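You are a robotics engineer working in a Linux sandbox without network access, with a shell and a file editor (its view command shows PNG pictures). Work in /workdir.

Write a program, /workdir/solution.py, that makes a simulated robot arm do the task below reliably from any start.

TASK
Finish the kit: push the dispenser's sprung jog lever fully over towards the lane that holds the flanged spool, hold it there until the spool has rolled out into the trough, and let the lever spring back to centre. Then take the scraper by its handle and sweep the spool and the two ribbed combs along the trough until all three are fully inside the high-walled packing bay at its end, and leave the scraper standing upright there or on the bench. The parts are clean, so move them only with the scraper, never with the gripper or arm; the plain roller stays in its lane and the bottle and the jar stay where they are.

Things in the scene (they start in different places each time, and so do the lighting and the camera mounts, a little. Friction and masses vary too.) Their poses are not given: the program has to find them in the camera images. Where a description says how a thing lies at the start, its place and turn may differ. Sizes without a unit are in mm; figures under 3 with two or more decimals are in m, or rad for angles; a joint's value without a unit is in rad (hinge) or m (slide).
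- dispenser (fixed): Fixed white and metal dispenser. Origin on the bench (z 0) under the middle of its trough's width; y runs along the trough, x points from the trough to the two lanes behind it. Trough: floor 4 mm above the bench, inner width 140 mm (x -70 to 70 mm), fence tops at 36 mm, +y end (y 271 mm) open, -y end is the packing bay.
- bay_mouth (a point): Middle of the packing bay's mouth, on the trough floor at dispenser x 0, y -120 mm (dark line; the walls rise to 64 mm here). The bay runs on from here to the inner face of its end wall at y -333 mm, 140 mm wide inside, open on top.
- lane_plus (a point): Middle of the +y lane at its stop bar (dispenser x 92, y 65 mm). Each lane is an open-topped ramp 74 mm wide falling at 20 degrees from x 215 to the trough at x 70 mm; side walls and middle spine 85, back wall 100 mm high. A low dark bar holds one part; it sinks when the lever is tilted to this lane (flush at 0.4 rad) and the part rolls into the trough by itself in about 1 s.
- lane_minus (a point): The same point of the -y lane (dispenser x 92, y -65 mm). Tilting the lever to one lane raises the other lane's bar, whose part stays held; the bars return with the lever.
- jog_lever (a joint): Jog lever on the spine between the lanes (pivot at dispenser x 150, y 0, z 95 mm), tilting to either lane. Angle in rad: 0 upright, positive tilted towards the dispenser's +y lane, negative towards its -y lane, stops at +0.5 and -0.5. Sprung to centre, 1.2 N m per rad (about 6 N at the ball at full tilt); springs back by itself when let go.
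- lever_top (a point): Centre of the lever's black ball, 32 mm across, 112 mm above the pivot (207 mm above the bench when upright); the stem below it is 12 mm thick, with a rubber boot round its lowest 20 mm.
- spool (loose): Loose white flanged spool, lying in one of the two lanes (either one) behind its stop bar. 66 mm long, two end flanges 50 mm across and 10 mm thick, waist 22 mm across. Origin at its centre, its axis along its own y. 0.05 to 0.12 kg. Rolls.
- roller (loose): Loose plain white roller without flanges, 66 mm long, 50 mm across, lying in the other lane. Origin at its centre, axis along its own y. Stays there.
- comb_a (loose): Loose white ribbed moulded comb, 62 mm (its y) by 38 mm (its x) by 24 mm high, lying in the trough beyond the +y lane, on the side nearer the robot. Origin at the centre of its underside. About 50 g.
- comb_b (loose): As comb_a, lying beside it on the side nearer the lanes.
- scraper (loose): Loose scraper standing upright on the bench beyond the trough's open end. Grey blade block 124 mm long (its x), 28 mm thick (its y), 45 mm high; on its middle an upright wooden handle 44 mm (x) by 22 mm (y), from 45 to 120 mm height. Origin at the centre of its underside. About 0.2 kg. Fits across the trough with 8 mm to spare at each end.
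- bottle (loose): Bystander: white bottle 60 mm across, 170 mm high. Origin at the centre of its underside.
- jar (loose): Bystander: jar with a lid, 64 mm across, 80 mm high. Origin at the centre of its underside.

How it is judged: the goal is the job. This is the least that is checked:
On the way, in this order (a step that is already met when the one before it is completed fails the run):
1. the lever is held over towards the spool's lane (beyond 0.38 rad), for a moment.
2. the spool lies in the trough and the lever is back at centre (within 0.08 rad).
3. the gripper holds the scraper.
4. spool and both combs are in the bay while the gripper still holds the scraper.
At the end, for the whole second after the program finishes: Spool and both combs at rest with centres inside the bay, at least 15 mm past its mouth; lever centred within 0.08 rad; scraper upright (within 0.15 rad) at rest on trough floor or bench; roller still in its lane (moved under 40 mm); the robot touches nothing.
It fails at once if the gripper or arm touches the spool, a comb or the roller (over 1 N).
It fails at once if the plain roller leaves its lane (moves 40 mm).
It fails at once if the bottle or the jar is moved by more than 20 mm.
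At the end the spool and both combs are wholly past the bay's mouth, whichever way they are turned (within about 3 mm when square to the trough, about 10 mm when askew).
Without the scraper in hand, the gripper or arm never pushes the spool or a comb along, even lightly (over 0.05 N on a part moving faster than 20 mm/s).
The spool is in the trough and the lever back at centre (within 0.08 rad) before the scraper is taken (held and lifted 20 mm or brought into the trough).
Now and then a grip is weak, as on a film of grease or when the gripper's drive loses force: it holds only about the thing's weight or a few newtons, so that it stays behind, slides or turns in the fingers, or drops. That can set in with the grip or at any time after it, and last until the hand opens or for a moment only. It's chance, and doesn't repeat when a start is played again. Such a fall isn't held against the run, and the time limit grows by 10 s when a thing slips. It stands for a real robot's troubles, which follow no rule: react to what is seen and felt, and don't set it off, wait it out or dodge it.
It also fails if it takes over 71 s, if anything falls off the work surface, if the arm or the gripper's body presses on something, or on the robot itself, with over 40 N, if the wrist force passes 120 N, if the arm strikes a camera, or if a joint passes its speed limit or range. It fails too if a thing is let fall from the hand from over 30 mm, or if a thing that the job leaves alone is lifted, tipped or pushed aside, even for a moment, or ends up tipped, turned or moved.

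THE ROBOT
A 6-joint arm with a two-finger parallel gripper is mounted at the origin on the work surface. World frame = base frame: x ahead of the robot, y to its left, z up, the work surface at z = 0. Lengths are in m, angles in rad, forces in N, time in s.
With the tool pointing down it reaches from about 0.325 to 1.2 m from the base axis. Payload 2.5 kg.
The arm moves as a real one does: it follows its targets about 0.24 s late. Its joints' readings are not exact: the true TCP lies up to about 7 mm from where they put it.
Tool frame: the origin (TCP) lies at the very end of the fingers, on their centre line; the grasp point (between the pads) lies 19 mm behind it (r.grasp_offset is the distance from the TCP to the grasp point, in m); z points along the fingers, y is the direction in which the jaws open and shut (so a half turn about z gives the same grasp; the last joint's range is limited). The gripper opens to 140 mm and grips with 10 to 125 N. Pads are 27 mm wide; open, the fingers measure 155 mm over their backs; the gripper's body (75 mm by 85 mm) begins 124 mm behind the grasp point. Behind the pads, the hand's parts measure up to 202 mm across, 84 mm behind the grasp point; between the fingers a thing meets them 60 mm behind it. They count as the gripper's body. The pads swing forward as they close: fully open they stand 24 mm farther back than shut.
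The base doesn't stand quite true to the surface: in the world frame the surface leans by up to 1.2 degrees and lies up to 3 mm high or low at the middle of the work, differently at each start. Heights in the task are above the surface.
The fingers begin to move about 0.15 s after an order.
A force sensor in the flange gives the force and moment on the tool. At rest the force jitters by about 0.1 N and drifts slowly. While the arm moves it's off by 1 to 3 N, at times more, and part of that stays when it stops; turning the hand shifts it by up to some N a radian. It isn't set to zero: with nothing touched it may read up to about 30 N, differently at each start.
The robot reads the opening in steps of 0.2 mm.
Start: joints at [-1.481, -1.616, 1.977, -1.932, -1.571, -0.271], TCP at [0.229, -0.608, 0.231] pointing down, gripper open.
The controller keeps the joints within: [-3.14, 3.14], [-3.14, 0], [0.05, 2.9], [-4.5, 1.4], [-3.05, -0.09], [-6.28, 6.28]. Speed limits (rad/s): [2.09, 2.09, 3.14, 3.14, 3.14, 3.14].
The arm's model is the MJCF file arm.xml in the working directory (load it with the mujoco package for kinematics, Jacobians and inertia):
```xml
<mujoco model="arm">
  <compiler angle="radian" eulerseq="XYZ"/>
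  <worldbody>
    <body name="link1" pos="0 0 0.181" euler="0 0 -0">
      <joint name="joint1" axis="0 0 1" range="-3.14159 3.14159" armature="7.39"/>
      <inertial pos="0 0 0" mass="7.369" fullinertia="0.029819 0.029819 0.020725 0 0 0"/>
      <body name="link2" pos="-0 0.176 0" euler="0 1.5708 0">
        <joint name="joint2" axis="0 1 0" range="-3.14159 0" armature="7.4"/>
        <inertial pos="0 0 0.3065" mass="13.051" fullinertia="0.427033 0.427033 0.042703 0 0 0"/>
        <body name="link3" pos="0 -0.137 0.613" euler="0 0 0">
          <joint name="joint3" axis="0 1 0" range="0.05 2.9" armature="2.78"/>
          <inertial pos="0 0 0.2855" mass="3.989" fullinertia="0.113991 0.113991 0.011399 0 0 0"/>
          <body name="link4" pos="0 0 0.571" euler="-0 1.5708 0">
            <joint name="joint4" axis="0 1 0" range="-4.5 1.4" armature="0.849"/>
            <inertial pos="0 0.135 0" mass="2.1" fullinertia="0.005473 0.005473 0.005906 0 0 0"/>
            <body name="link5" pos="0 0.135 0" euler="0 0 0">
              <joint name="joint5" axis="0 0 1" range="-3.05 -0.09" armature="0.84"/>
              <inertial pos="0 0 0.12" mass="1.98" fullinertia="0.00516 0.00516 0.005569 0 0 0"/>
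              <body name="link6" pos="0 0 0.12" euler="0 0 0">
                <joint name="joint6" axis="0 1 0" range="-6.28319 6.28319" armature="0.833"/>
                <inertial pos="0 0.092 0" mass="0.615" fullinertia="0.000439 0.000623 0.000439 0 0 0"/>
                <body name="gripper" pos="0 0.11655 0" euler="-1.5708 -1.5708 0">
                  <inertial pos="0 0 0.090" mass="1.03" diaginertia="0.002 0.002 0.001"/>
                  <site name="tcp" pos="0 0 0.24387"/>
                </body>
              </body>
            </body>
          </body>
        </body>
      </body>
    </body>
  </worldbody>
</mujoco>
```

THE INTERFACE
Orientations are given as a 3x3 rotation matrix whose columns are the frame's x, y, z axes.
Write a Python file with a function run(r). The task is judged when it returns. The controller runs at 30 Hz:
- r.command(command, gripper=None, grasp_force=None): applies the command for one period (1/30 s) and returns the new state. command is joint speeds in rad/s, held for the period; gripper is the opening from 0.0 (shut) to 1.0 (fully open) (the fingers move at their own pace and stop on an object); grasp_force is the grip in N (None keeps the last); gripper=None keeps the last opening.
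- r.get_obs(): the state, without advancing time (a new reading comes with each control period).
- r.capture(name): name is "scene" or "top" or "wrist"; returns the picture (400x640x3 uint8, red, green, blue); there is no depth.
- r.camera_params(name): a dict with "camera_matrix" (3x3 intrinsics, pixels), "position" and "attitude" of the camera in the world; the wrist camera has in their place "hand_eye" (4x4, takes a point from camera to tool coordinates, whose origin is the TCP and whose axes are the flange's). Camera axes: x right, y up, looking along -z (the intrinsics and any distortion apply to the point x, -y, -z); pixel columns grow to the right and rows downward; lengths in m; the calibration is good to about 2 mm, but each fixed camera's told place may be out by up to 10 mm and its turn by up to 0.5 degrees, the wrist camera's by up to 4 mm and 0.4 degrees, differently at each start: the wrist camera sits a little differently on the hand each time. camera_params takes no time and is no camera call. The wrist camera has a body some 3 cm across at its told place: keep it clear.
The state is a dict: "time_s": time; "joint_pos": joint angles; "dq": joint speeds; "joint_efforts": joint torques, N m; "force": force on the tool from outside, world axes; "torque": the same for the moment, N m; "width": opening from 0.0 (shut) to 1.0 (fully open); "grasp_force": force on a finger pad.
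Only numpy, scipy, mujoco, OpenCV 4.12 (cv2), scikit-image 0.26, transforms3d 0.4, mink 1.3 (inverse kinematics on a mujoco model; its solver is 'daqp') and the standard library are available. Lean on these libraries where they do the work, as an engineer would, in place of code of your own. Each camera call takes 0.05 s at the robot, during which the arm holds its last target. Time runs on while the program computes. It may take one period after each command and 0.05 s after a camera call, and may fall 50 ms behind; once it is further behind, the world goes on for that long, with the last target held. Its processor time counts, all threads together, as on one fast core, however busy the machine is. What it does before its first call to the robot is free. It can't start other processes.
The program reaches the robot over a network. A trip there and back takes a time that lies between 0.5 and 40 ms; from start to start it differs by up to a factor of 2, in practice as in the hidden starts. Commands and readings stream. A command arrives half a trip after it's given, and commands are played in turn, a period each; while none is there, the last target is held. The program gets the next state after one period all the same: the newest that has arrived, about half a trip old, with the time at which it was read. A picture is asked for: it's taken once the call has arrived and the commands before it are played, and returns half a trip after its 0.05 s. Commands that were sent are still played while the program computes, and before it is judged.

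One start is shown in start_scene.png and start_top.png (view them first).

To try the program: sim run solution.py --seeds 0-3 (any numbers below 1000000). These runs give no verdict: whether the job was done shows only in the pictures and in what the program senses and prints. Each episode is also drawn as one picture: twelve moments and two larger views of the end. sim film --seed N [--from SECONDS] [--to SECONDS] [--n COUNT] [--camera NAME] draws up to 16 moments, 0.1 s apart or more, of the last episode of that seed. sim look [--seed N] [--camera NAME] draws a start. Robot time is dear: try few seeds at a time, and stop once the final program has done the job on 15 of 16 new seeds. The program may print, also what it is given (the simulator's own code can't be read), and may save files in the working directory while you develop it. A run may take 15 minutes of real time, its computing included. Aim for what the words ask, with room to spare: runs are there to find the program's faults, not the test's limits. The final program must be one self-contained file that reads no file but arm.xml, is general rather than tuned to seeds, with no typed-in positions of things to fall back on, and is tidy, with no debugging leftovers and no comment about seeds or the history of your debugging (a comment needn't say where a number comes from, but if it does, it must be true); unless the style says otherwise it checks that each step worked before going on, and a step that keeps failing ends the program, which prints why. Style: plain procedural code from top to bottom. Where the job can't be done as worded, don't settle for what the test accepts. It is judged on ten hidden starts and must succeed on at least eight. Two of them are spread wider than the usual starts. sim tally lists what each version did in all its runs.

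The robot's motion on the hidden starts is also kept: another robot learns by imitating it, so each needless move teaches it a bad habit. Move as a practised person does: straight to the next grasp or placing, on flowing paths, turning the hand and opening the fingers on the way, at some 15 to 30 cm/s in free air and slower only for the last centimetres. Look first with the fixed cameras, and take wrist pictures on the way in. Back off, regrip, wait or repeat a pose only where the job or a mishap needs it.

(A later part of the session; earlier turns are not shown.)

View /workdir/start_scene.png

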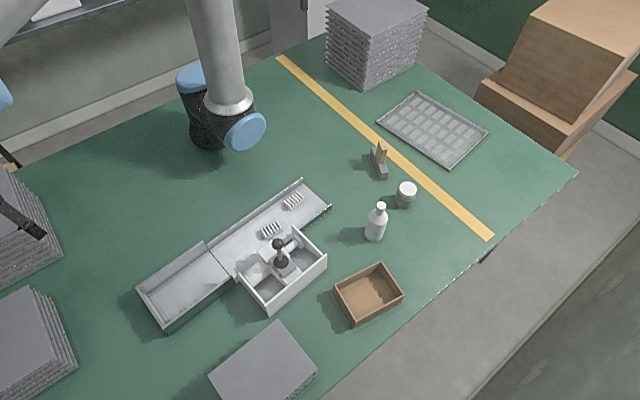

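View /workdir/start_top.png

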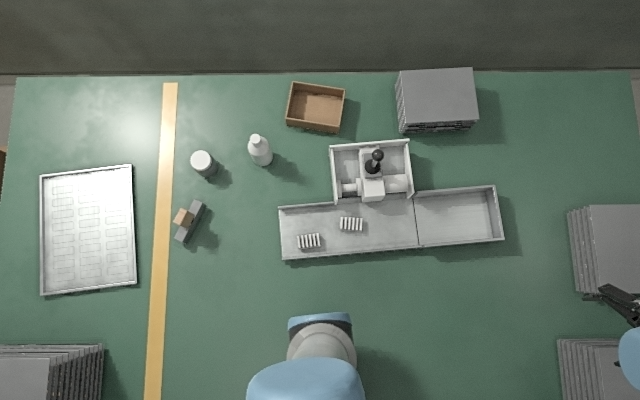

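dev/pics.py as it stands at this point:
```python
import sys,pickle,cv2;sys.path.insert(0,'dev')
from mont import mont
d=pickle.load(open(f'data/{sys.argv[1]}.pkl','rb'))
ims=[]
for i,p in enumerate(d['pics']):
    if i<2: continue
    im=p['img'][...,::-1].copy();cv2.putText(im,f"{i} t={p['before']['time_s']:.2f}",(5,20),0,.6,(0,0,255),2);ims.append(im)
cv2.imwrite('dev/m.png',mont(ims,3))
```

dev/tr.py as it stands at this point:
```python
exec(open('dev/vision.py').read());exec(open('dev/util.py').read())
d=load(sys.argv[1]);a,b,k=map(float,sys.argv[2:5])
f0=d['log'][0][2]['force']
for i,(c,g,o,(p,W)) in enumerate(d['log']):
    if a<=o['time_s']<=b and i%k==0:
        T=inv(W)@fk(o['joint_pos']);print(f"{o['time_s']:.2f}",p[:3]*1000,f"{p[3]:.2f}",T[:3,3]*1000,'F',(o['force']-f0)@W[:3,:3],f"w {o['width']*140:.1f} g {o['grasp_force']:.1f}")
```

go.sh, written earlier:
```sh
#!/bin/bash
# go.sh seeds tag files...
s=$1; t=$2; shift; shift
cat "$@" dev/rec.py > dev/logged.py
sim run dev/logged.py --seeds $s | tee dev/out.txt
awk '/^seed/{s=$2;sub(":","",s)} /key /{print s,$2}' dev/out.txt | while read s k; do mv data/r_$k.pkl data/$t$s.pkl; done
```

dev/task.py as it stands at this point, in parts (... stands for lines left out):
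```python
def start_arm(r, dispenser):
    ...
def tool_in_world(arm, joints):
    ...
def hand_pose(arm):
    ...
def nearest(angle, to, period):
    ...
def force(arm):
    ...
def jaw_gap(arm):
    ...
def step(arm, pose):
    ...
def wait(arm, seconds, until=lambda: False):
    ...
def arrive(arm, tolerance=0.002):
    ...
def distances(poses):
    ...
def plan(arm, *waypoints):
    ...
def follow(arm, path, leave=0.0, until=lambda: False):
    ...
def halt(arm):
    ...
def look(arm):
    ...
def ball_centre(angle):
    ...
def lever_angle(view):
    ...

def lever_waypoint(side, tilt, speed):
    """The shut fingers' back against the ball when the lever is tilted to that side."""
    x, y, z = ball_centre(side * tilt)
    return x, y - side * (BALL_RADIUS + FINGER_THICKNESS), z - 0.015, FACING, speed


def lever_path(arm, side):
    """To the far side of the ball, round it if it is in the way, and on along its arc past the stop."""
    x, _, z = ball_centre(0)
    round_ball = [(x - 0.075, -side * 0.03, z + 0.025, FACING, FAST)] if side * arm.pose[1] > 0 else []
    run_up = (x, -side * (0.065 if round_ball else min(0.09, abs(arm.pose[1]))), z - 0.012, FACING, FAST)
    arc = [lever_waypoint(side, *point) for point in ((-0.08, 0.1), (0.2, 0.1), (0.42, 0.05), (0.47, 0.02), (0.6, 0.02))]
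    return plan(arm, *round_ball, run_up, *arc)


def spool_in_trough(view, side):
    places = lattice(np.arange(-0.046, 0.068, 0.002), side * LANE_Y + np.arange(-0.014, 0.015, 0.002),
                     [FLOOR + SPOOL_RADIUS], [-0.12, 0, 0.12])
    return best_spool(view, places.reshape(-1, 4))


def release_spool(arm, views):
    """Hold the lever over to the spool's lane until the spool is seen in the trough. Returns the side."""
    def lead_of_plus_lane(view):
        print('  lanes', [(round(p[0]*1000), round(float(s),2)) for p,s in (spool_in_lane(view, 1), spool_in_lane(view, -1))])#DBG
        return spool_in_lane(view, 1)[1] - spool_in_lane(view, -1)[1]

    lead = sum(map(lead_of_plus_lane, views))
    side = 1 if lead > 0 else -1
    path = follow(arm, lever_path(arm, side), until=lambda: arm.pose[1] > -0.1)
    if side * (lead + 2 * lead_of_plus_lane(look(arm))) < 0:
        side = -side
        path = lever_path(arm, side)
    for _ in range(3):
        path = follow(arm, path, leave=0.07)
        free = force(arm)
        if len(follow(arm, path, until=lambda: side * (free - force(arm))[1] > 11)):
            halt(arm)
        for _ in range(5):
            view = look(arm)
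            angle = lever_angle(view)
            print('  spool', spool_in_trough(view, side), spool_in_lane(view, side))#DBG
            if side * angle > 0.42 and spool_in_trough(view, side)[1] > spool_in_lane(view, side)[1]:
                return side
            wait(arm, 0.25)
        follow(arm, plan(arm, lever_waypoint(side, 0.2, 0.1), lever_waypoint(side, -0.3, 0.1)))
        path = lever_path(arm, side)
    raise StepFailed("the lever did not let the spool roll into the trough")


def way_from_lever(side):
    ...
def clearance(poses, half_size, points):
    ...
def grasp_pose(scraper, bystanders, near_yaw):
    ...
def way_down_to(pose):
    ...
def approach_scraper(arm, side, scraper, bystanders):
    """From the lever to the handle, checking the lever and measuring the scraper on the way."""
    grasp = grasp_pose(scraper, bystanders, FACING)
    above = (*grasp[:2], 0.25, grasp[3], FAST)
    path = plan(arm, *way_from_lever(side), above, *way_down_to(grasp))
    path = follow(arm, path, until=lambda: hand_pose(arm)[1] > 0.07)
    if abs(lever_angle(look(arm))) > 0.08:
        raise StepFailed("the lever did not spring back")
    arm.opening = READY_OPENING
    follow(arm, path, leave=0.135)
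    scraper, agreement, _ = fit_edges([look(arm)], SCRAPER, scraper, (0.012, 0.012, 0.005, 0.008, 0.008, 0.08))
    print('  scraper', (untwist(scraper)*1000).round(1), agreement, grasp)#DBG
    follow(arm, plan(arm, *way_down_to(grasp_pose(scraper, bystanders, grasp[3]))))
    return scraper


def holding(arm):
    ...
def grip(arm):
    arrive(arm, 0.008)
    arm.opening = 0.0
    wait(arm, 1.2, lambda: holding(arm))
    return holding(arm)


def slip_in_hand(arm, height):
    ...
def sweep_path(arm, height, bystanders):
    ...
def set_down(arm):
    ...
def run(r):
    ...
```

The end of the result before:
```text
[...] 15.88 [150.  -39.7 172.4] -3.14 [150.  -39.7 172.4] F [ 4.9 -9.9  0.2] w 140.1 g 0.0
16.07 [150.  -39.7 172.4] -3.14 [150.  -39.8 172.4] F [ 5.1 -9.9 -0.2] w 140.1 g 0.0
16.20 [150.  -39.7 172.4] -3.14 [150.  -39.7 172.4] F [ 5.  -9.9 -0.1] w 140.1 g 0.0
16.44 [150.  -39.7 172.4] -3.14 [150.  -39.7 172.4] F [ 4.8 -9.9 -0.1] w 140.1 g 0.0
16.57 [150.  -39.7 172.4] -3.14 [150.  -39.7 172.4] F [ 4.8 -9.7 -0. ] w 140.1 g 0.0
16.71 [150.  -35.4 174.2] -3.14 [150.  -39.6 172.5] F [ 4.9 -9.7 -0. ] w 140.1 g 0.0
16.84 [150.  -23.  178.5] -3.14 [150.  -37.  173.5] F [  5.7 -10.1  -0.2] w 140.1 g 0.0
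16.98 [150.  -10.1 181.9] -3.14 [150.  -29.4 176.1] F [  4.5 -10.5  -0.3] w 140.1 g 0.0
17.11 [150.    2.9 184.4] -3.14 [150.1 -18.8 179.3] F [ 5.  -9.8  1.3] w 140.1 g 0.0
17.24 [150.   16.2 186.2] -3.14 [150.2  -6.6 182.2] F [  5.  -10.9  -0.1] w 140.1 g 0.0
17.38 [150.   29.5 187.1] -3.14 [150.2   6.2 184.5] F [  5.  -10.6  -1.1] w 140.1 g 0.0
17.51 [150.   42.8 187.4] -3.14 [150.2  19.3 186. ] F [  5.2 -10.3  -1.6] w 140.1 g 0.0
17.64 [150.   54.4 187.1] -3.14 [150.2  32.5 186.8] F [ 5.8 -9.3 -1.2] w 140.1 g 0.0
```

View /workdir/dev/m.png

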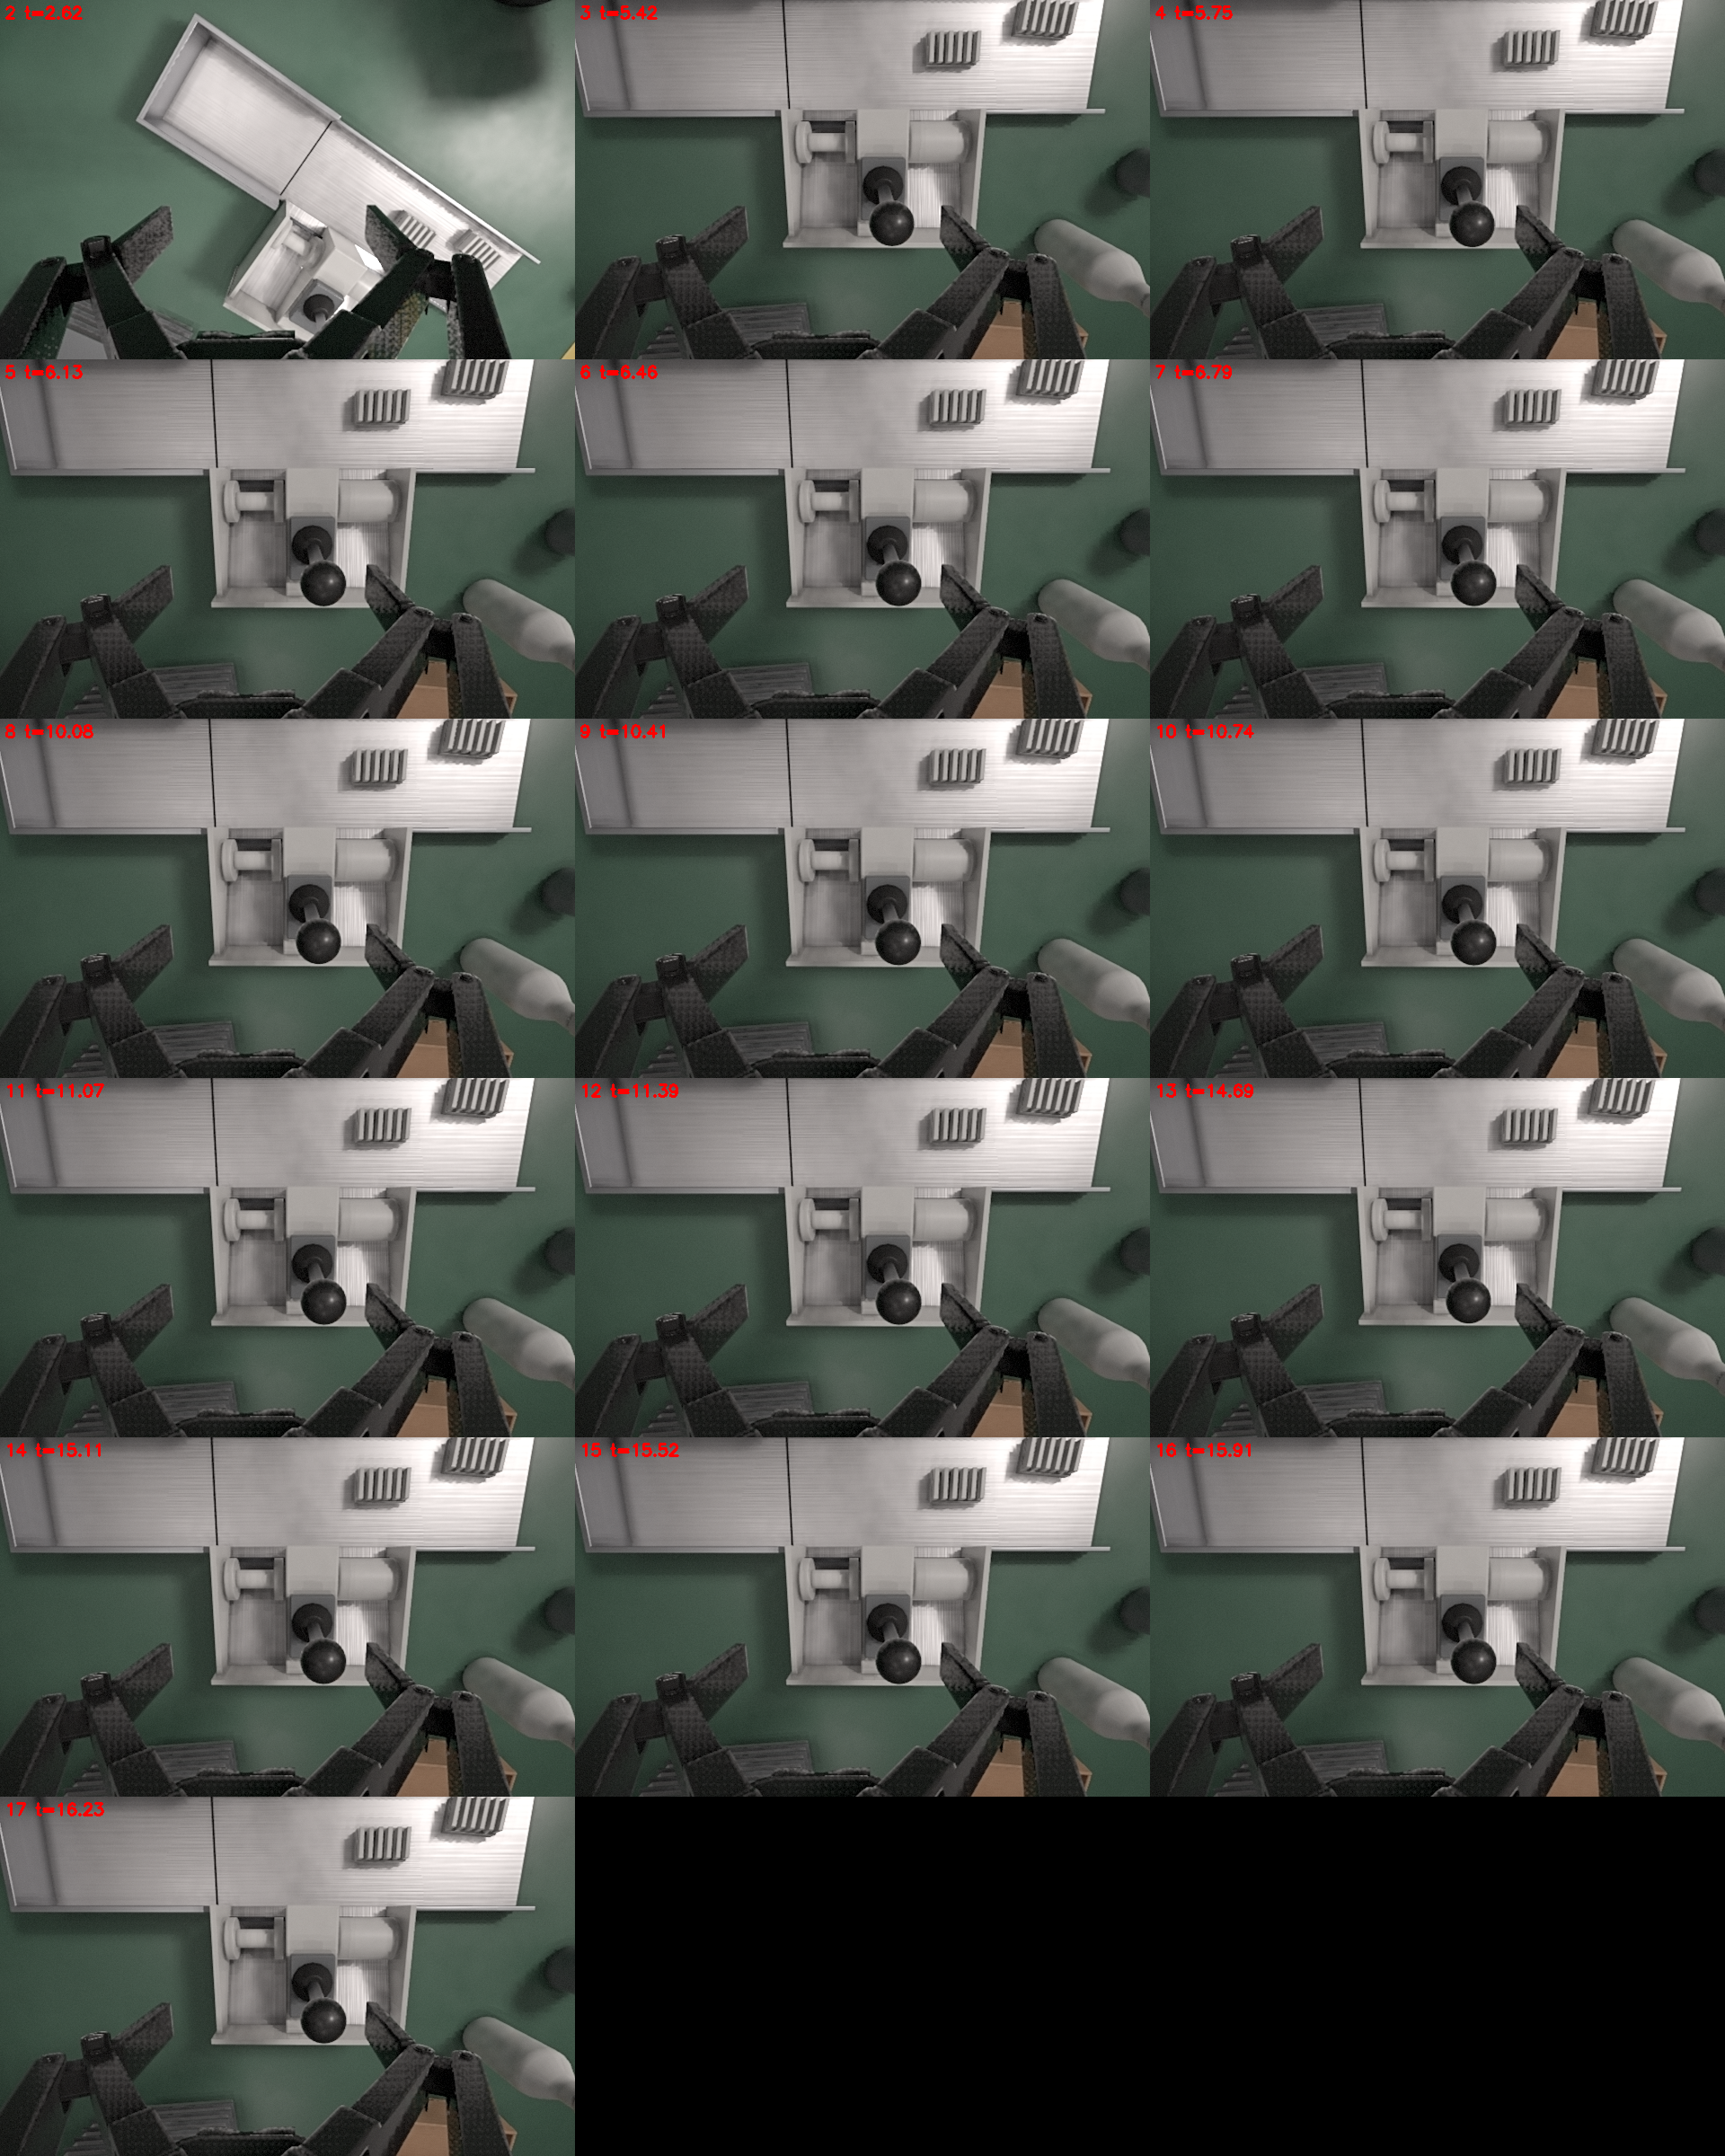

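```bash
cd /workdir; python - <<'E'
s=open('dev/task.py').read()
a=s.index("def lever_path");b=s.index("def spool_in_trough")
s=s[:a]+'''def way_to_lever(arm, side):
    """Waypoints to the ball's far side, over the ball if it is in the way, and on along its arc past the stop."""
    x, _, z = ball_centre(0)
    if side * arm.pose[1] > 0:
        run_up = [(x, side * 0.05, z + 0.04, FACING, FAST), (x, -side * 0.045, z + 0.04, FACING, FAST),
                  (x, -side * 0.06, z - 0.012, FACING, FAST)]
    else:
        run_up = [lever_waypoint(side, -0.25, FAST)]
    arc = ((-0.08, 0.1), (0.2, 0.1), (0.42, 0.05), (0.47, 0.02), (0.6, 0.02))
    return run_up + [lever_waypoint(side, tilt, speed) for tilt, speed in arc]


'''+s[b:]
s=s.replace('''    path = follow(arm, lever_path(arm, side), until=lambda: arm.pose[1] > -0.1)''','''    arm.opening = 0.0
    lookout = (0.13, -0.17, 0.215 if side > 0 else 0.245, FACING, FAST)
    path = follow(arm, plan(arm, lookout, *way_to_lever(arm, side)), until=lambda: arm.pose[1] > -0.085)''')
s=s.replace("lever_path(arm, side)","plan(arm, *way_to_lever(arm, side))")
s=s.replace("spool_in_trough(view, side)[1] > spool_in_lane(view, side)[1]","spool_in_lane(view, side)[1] < 0.35")
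s=s.replace("for _ in range(3):\n        path = follow(arm, path, leave=0.07)","for _ in range(1):\n        path = follow(arm, path, leave=0.06)")
s=s.replace('''hand_pose(arm)[1] > 0.07)
    if abs(lever_angle(look(arm))) > 0.08:
        raise StepFailed("the lever did not spring back")
''','''-side * hand_pose(arm)[1] > 0.034 or hand_pose(arm)[2] > 0.21)
    if abs(lever_angle(look(arm))) > 0.08:
        raise StepFailed("the lever did not spring back")
    path = follow(arm, path, until=lambda: hand_pose(arm)[1] > 0.09)
    print('  trough', spool_in_trough(look(arm), side))
''')
open('dev/task.py','w').write(s)
E
dev/go.sh 0 a dev/vision.py dev/task.py; python dev/pics.py a0;python dev/tr.py a0 4 30 4
```

View /workdir/dev/m.png

```text
seed 0: stopped at 13.78 s: the force at the wrist passed 120 N (13.78 s, 0.6 s of it while the program computed)
  peaks (forces smoothed over 0.04 s; joint_speed as a share of its limit): {'wrist_N': 120.94, 'joint_speed': 0.5}
  printed:
      lanes [(112, 0.23), (107, 0.66)]
      lanes [(112, 0.29), (112, 0.47)]
    t=2.92 look 0.86 [ 2.3 -5.1  2.5  2.  -7.5 14.4] hand [  133.  -131.   245. -3078.]
      lanes [(112, 0.25), (108, 0.53)]
    t=5.63 look 0.82 [ 0.6  0.4  0.8 -1.6 -1.9  0.5] hand [  151.   -33.   177. -3141.]
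      lever [-0.53  0.  ] 0.38 0.21
      spool (array([-0.014, -0.063,  0.029,  0.   ]), np.float64(0.49037528317583445)) (array([ 0.111, -0.064,  0.045,  0.   ]), np.float64(0.13332840741963461))
    t=6.53 look 0.86 [-0.5  1.2  0.4 -1.   0.1 -1.3] hand [  143.    44.   208. -3140.]
      lever [-0.01   0.001] 0.43 0.22
    t=6.92 look 0.81 [-0.3  1.2  0.5 -0.1  2.8 -0.5] hand [  113.   104.   229. -3066.]
      trough (array([ 0.058, -0.063,  0.029,  0.   ]), np.float64(0.38023295650409217))
    t=8.55 look 0.85 [-1.1  4.1  0.4  0.7 -1.3 -0.5] hand [  -99.   446.   217. -2336.]
      scraper [-107.9  460.5    3.     4.3    1.5  810.1] 0.6942675159235668 [-0.108  0.458  0.068 -2.309]
    True
    t=11.04 look 0.70 [ 0.1  0.4 -0.3 -0.3  0.6  0.3] hand [   -5.   326.    81. -3094.]
      inhand [-0.3 -0.5 -1.8  3.5  1.4  2.3] 0.8918918918918919
    t=11.97 look 0.65 [ 0.3  1.3 -0.8 -0.6  0.5 -0.3] hand [    0.   201.    72. -3142.]
      inhand [ -0.1  -0.2  -3.6   5.  -10.1   0. ] 0.8333333333333334
    t=13.10 look 0.68 [ 0.2 -0.3  0.4  1.7 -0.4 -1.4] hand [    0.    51.    72. -3142.]
      inhand [ -0.1  -0.1  -4.6   3.  -16.5  -1.7] 0.875
seed 0 drawn, picture: /workdir/pics/film_15_0.png
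1 run
4.12 [150.   10.5 190.2] -3.14 [148.4  33.8 192.9] F [  6.1 -10.3  -0.1] w 140.1 g 0.0
4.25 [150.   -2.  188.3] -3.14 [149.5  20.8 191.3] F [  5.9 -10.3   0.6] w 140.1 g 0.0
4.38 [150.  -12.3 185.4] -3.14 [150.    8.  189.6] F [ 3.6 -9.4 -0.5] w 140.1 g 0.0
4.52 [150.  -20.1 182.8] -3.14 [150.1  -3.4 187.3] F [ 5.  -9.9 -0.4] w 140.1 g 0.0
4.65 [150.  -25.3 180.8] -3.14 [150.1 -12.8 184.8] F [ 5.3 -9.9 -0.7] w 140.1 g 0.0
4.78 [150.  -28.5 179. ] -3.14 [150.1 -19.9 182.5] F [  4.7 -10.3  -0.6] w 140.1 g 0.0
4.92 [150.  -31.3 177.4] -3.14 [150.  -24.9 180.5] F [ 5.4 -9.4 -0.1] w 140.1 g 0.0
5.05 [150.  -33.8 176. ] -3.14 [150.  -28.6 178.8] F [ 5.1 -9.8 -0.1] w 140.1 g 0.0
5.18 [150.  -36.1 174.6] -3.14 [150.  -31.5 177.2] F [  4.6 -10.7  -0.1] w 140.1 g 0.0
5.32 [150.  -38.4 173.2] -3.14 [150.  -34.1 175.7] F [ 5.4 -9.6 -1. ] w 140.1 g 0.0
5.52 [150.  -39.7 172.4] -3.14 [149.9 -37.5 173.7] F [  4.9 -10.3   0.1] w 140.1 g 0.0
5.65 [150.  -39.7 172.4] -3.14 [149.7 -38.5 173. ] F [ 4.6 -9.6 -0.1] w 140.1 g 0.0
5.90 [150.  -39.7 172.4] -3.14 [149.9 -39.4 172.6] F [ 5.2 -9.7 -0.1] w 140.1 g 0.0
6.03 [150.  -39.7 172.4] -3.14 [149.8 -39.5 172.5] F [ 5.3 -9.4 -0.4] w 140.1 g 0.0
6.22 [150.  -39.7 172.4] -3.14 [149.9 -39.6 172.5] F [ 5.2 -9.6 -0.7] w 140.1 g 0.0
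6.36 [150.  -39.7 172.4] -3.14 [149.9 -39.7 172.5] F [ 5.4 -9.3 -0.6] w 140.1 g 0.0
6.56 [150.  -39.7 172.4] -3.14 [150.  -39.7 172.4] F [ 5.3 -9.6 -0.6] w 140.1 g 0.0
6.69 [150.  -39.7 172.4] -3.14 [150.  -39.7 172.4] F [ 5.3 -9.2 -0.4] w 140.1 g 0.0
6.88 [150.  -39.7 172.4] -3.14 [150.  -39.7 172.4] F [ 5.1 -9.2 -0.5] w 140.1 g 0.0
7.02 [150.  -39.7 172.4] -3.14 [150.  -39.7 172.4] F [ 5.  -9.2 -0.5] w 140.1 g 0.0
7.15 [150.  -39.  172.7] -3.14 [150.  -39.7 172.4] F [ 4.9 -9.2 -0.5] w 140.1 g 0.0
7.28 [150.  -29.4 176.4] -3.14 [150.  -38.9 172.7] F [ 5.5 -9.8 -0.7] w 140.1 g 0.0
7.42 [150.  -16.6 180.3] -3.14 [150.  -33.7 174.7] F [  4.3 -10.5  -0.4] w 140.1 g 0.0
7.55 [150.   -3.6 183.3] -3.14 [150.1 -24.4 177.7] F [ 5.6 -9.3 -0.5] w 140.1 g 0.0
7.68 [150.    9.5 185.4] -3.14 [150.1 -12.8 180.8] F [  4.1 -10.1   0. ] w 140.1 g 0.0
7.82 [150.   22.8 186.7] -3.14 [150.2  -0.3 183.4] F [ 5.4 -9.8 -0.3] w 140.1 g 0.0
7.95 [150.   36.1 187.3] -3.14 [150.2  12.7 185.3] F [ 4.3 -9.8  0.3] w 140.1 g 0.0
8.08 [150.   49.5 187.3] -3.14 [150.2  25.9 186.5] F [ 5.2 -9.1  0.1] w 140.1 g 0.0
8.22 [150.   56.3 187. ] -3.14 [150.2  38.9 187. ] F [ 4.1 -9.3  0.3] w 140.1 g 0.0
8.35 [150.   55.  191.6] -3.14 [150.1  48.6 187.2] F [  4.6 -10.6   0.2] w 140.1 g 0.0
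8.48 [150.   43.1 193.1] -3.14 [150.   52.2 189.2] F [ 5.3 -9.4  0.1] w 140.1 g 0.0
8.62 [150.   25.9 191.3] -3.14 [150.1  47.2 191.4] F [  5.3 -10.3  -0.7] w 140.1 g 0.0
8.75 [150.   12.4 190.4] -3.14 [150.2  35.8 191.5] F [ 6.1 -8.7 -0.2] w 140.1 g 0.0
8.88 [150.   -0.3 188.6] -3.14 [150.2  22.7 190.9] F [ 4.8 -9.3 -0.8] w 140.1 g 0.0
9.02 [150.  -11.  185.8] -3.14 [150.2   9.8 189.6] F [  4.3 -10.1   0. ] w 140.1 g 0.0
9.15 [150.  -19.1 183.2] -3.14 [150.2  -1.9 187.5] F [ 5.6 -9.3  0.3] w 140.1 g 0.0
9.28 [150.  -24.7 181. ] -3.14 [150.1 -11.7 185.1] F [ 5.4 -9.9  0.3] w 140.1 g 0.0
9.42 [150.  -28.1 179.2] -3.14 [150.1 -19.1 182.8] F [  4.9 -10.3  -0.1] w 140.1 g 0.0
9.55 [150.  -30.9 177.6] -3.14 [150.  -24.3 180.8] F [ 5.2 -9.8 -0.5] w 140.1 g 0.0
9.68 [150.  -33.4 176.2] -3.14 [150.  -28.1 179. ] F [  5.3 -10.4   0.1] w 140.1 g 0.0
9.82 [150.  -35.8 174.8] -3.14 [150.  -31.1 177.4] F [ 5.5 -9.7 -0. ] w 140.1 g 0.0
9.95 [150.  -38.1 173.4] -3.14 [150.  -33.8 175.9] F [ 4.9 -9.8  0.4] w 140.1 g 0.0
10.08 [150.  -39.7 172.4] -3.14 [150.  -36.2 174.5] F [ 5.  -8.9 -0.1] w 140.1 g 0.0
10.28 [150.  -39.7 172.4] -3.14 [150.  -38.7 173. ] F [  5.2 -10.3  -0.1] w 140.1 g 0.0
10.41 [150.  -39.7 172.4] -3.14 [150.  -39.3 172.7] F [ 5.  -9.6  0.1] w 140.1 g 0.0
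10.61 [150.  -39.7 172.4] -3.14 [150.  -39.7 172.5] F [ 5.2 -9.6 -0.1] w 140.1 g 0.0
10.74 [150.  -39.7 172.4] -3.14 [150.  -39.7 172.4] F [ 5.3 -9.6  0.1] w 140.1 g 0.0
10.93 [150.  -39.7 172.4] -3.14 [150.  -39.7 172.4] F [ 5.3 -9.5  0. ] w 140.1 g 0.0
11.07 [150.  -39.7 172.4] -3.14 [150.  -39.7 172.4] F [ 5.2 -9.3  0.1] w 140.1 g 0.0
11.26 [150.  -39.7 172.4] -3.14 [150.  -39.7 172.4] F [ 5.1 -9.7  0.1] w 140.1 g 0.0
11.39 [150.  -39.7 172.4] -3.14 [150.  -39.7 172.4] F [ 5.1 -9.5  0.2] w 140.1 g 0.0
11.59 [150.  -39.7 172.4] -3.14 [150.  -39.7 172.4] F [ 5.1 -9.4  0.3] w 140.1 g 0.0
11.72 [150.  -39.7 172.4] -3.14 [150.  -39.7 172.4] F [ 5.  -9.4  0.1] w 140.1 g 0.0
11.86 [150.  -32.5 175.3] -3.14 [150.  -39.4 172.6] F [ 5.  -9.9 -0. ] w 140.1 g 0.0
11.99 [150.  -19.8 179.4] -3.14 [150.  -35.5 174. ] F [  5.3 -10.4  -0.7] w 140.1 g 0.0
12.12 [150.   -6.9 182.6] -3.14 [150.1 -27.  176.9] F [  5.9 -10.5  -0.5] w 140.1 g 0.0
12.26 [150.    6.2 184.9] -3.14 [150.1 -15.8 180.1] F [ 4.2 -8.7 -0.3] w 140.1 g 0.0
12.39 [150.   19.5 186.5] -3.14 [150.2  -3.5 182.8] F [ 4.  -9.8 -1. ] w 140.1 g 0.0
12.53 [150.   32.8 187.2] -3.14 [150.2   9.4 184.9] F [ 4.5 -8.9 -0.3] w 140.1 g 0.0
12.66 [150.   46.1 187.3] -3.14 [150.2  22.6 186.3] F [  5.6 -10.4   0.1] w 140.1 g 0.0
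12.79 [150.   55.8 187. ] -3.14 [150.2  35.8 186.9] F [ 4.7 -9.2 -0.6] w 140.1 g 0.0
12.93 [150.   56.1 189.9] -3.14 [150.1  46.7 187. ] F [  5.5 -10.2  -0.6] w 140.1 g 0.0
13.06 [150.   47.3 193.6] -3.14 [150.   52.  188.5] F [ 5.5 -9.1 -0.1] w 140.1 g 0.0
13.19 [150.   29.6 191.6] -3.14 [150.1  49.3 191.1] F [ 5.2 -8.5  0.5] w 140.1 g 0.0
13.32 [150.   15.7 190.6] -3.14 [150.1  38.9 191.6] F [  5.  -10.    0.1] w 140.1 g 0.0
13.46 [150.    2.7 189.1] -3.14 [150.2  26.  191.1] F [ 4.5 -9.   0.8] w 140.1 g 0.0
13.59 [150.   -8.6 186.6] -3.14 [150.2  12.9 190. ] F [ 5.7 -9.8 -0.7] w 140.1 g 0.0
13.72 [150.  -17.3 183.8] -3.14 [150.2   0.8 188.1] F [ 4.6 -9.2 -0.5] w 140.1 g 0.0
13.86 [150.  -23.6 181.5] -3.14 [150.1  -9.4 185.7] F [ 4.3 -9.5  0.4] w 140.1 g 0.0
13.99 [150.  -27.3 179.6] -3.14 [150.1 -17.4 183.4] F [ 4.2 -9.4  1.1] w 140.1 g 0.0
14.12 [150.  -30.2 178. ] -3.14 [150.1 -23.2 181.3] F [ 4.9 -9.2 -0. ] w 140.1 g 0.0
14.26 [150.  -32.8 176.5] -3.14 [150.  -27.2 179.4] F [ 4.8 -9.7 -0.4] w 140.1 g 0.0
14.39 [150.  -35.2 175.1] -3.14 [150.  -30.4 177.8] F [  5.1 -10.   -0.1] w 140.1 g 0.0
14.53 [150.  -37.6 173.7] -3.14 [150.  -33.2 176.3] F [ 5.  -9.6  0.4] w 140.1 g 0.0
14.66 [150.  -39.6 172.5] -3.14 [150.  -35.7 174.8] F [ 4.9 -9.7 -0.7] w 140.1 g 0.0
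14.94 [150.  -39.7 172.4] -3.14 [150.  -39.  172.8] F [  5.2 -10.   -0.3] w 140.1 g 0.0
15.07 [150.  -39.7 172.4] -3.14 [150.  -39.5 172.6] F [ 5.  -9.7  0.1] w 140.1 g 0.0
15.35 [150.  -39.7 172.4] -3.14 [150.  -39.7 172.4] F [  5.  -10.    0.2] w 140.1 g 0.0
15.48 [150.  -39.7 172.4] -3.14 [150.  -39.7 172.4] F [ 4.7 -9.8  0.1] w 140.1 g 0.0
15.74 [150.  -39.7 172.4] -3.14 [150.  -39.7 172.4] F [ 5.  -9.9  0. ] w 140.1 g 0.0
15.88 [150.  -39.7 172.4] -3.14 [150.  -39.7 172.4] F [ 4.9 -9.9  0.2] w 140.1 g 0.0
16.07 [150.  -39.7 172.4] -3.14 [150.  -39.8 172.4] F [ 5.1 -9.9 -0.2] w 140.1 g 0.0
16.20 [150.  -39.7 172.4] -3.14 [150.  -39.7 172.4] F [ 5.  -9.9 -0.1] w 140.1 g 0.0
16.44 [150.  -39.7 172.4] -3.14 [150.  -39.7 172.4] F [ 4.8 -9.9 -0.1] w 140.1 g 0.0
16.57 [150.  -39.7 172.4] -3.14 [150.  -39.7 172.4] F [ 4.8 -9.7 -0. ] w 140.1 g 0.0
16.71 [150.  -35.4 174.2] -3.14 [150.  -39.6 172.5] F [ 4.9 -9.7 -0. ] w 140.1 g 0.0
16.84 [150.  -23.  178.5] -3.14 [150.  -37.  173.5] F [  5.7 -10.1  -0.2] w 140.1 g 0.0
16.98 [150.  -10.1 181.9] -3.14 [150.  -29.4 176.1] F [  4.5 -10.5  -0.3] w 140.1 g 0.0
17.11 [150.    2.9 184.4] -3.14 [150.1 -18.8 179.3] F [ 5.  -9.8  1.3] w 140.1 g 0.0
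17.24 [150.   16.2 186.2] -3.14 [150.2  -6.6 182.2] F [  5.  -10.9  -0.1] w 140.1 g 0.0
17.38 [150.   29.5 187.1] -3.14 [150.2   6.2 184.5] F [  5.  -10.6  -1.1] w 140.1 g 0.0
17.51 [150.   42.8 187.4] -3.14 [150.2  19.3 186. ] F [  5.2 -10.3  -1.6] w 140.1 g 0.0
17.64 [150.   54.4 187.1] -3.14 [150.2  32.5 186.8] F [ 5.8 -9.3 -1.2] w 140.1 g 0.0
```

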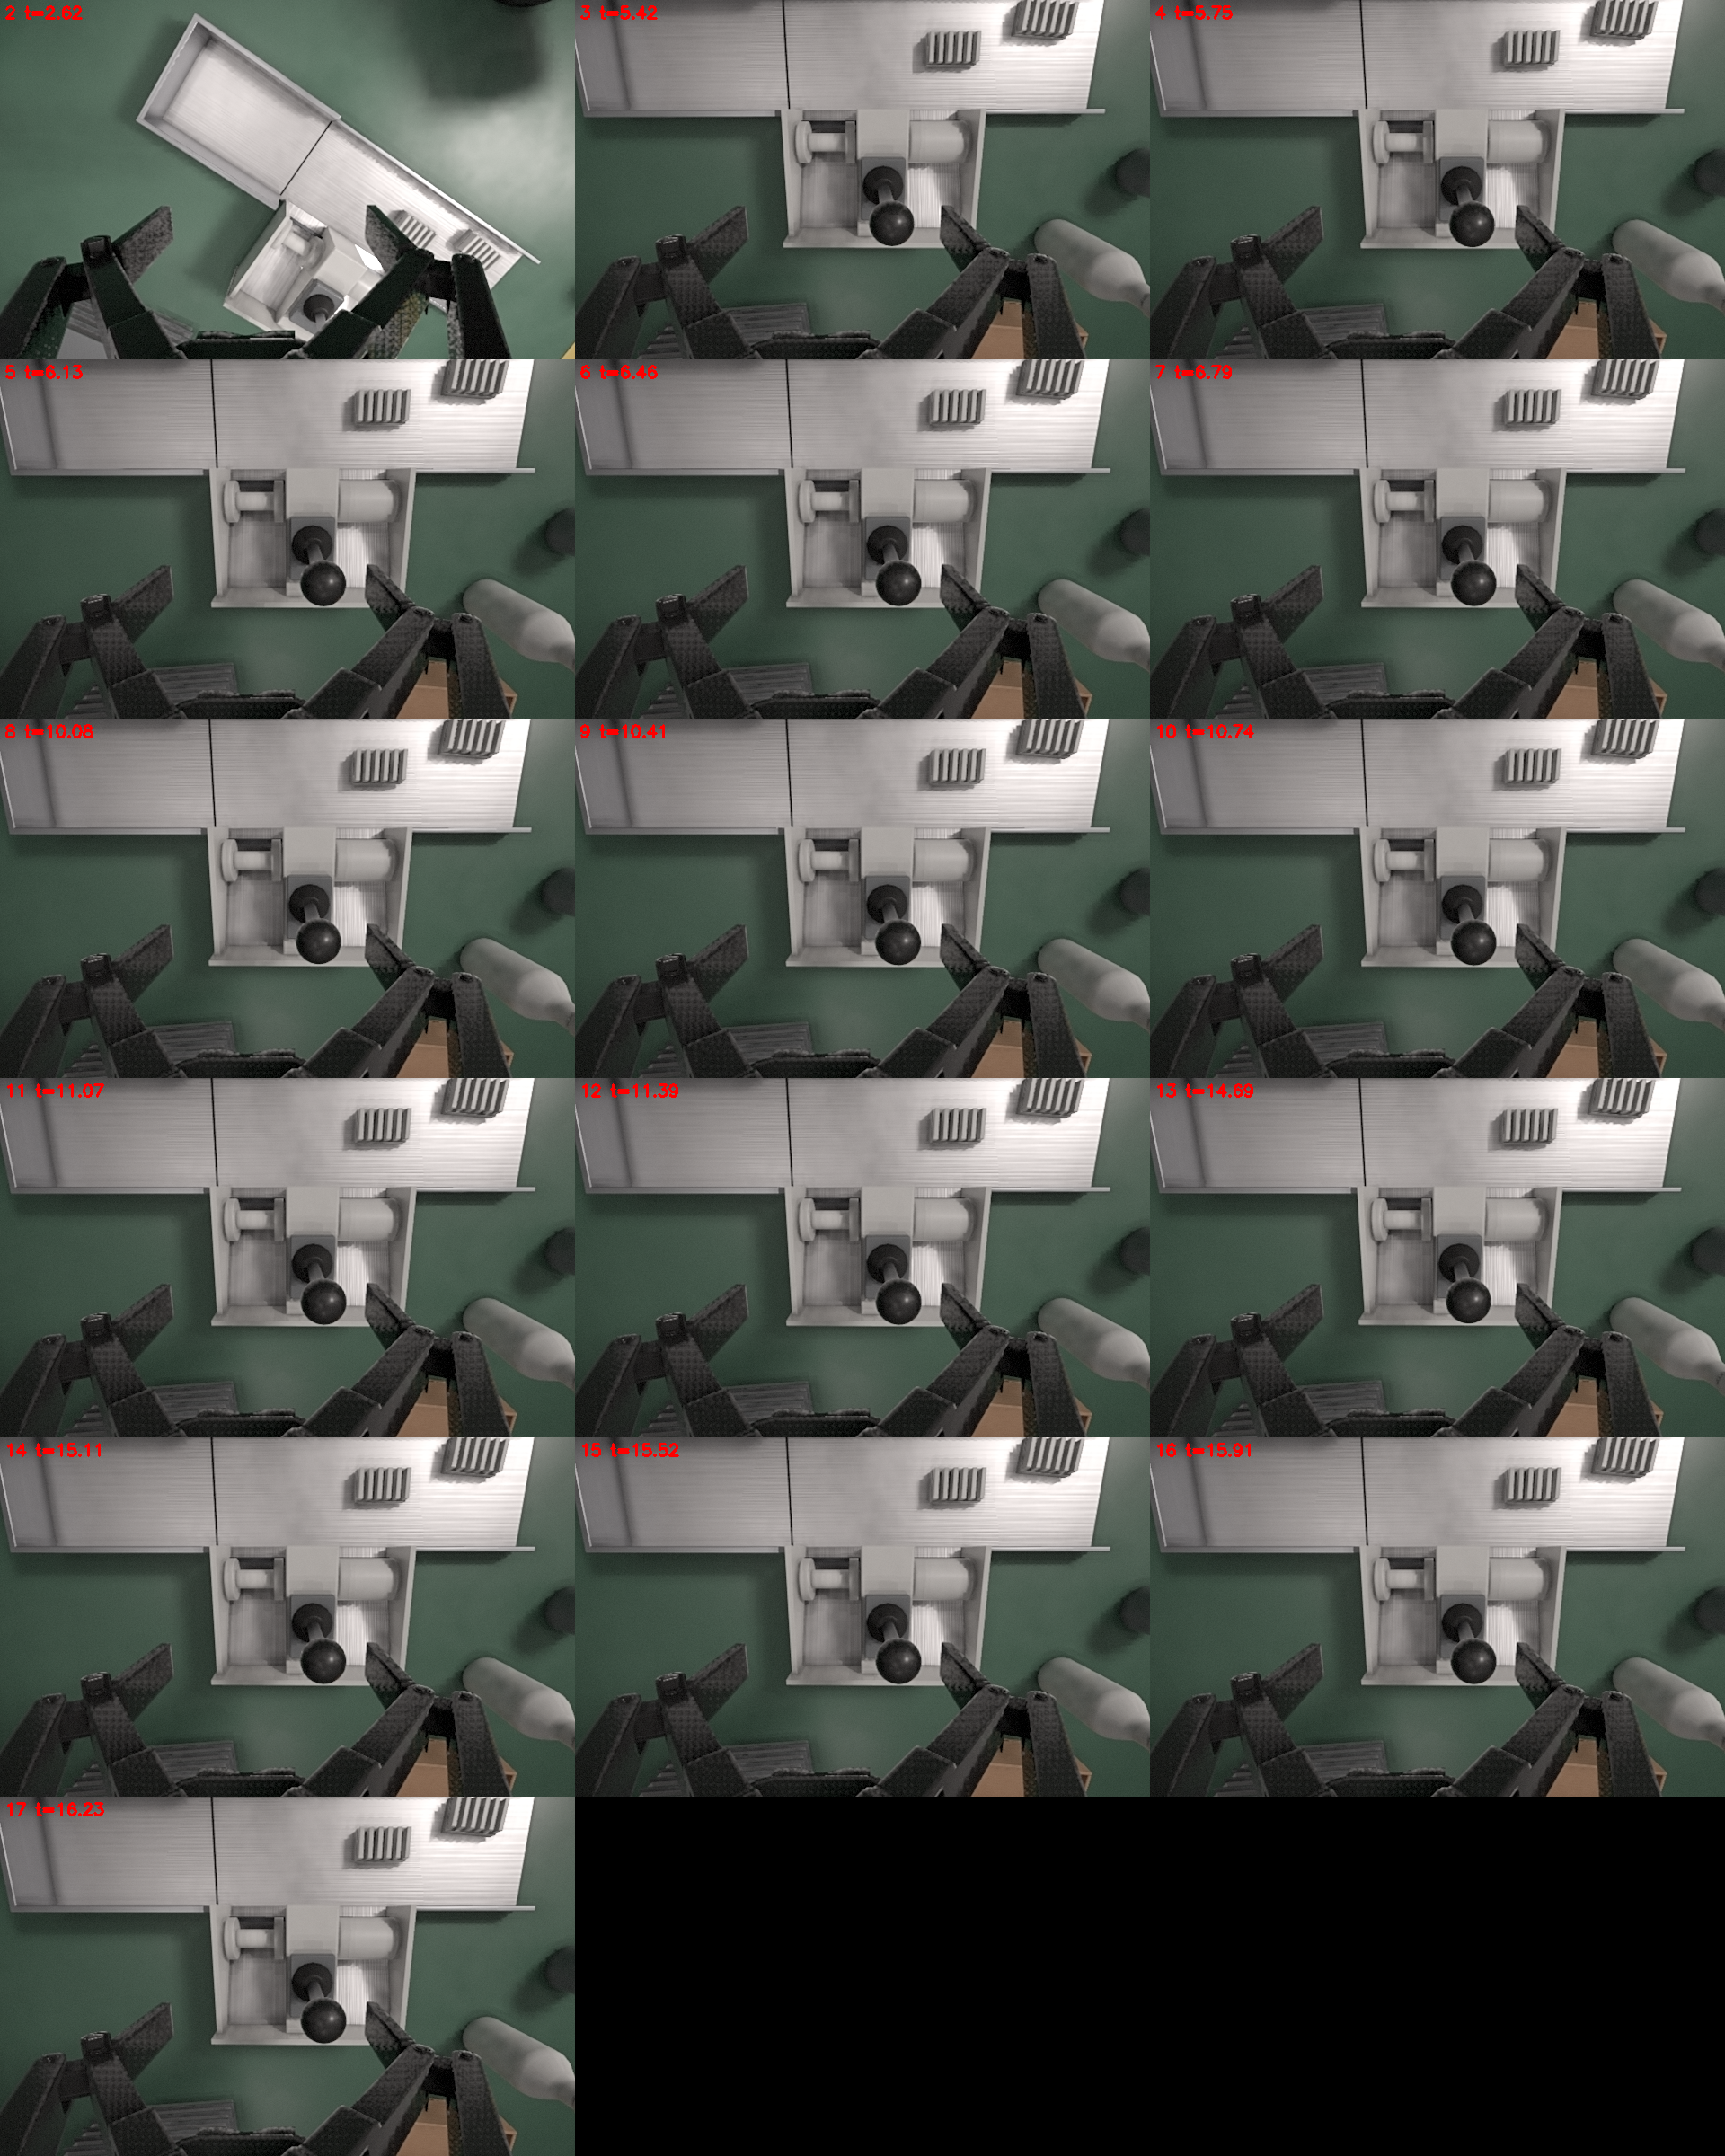

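```bash
cd /workdir; sim film --seed 0 --from 12.9 --to 13.78 --n 6 --camera wrist; sim film --seed 0 --from 5.0 --to 7.4 --n 12 --camera wrist; ls -t pics | head -3; cp pics/$(ls -t pics | sed -n 1p) dev/m.png; cp pics/$(ls -t pics | sed -n 2p) dev/m2.png
```

View /workdir/dev/m.png

View /workdir/dev/m2.png

```text
picture: /workdir/pics/part_0_0.png
picture: /workdir/pics/part_1_0.png
part_1_0.png
part_0_0.png
film_15_0.png
```

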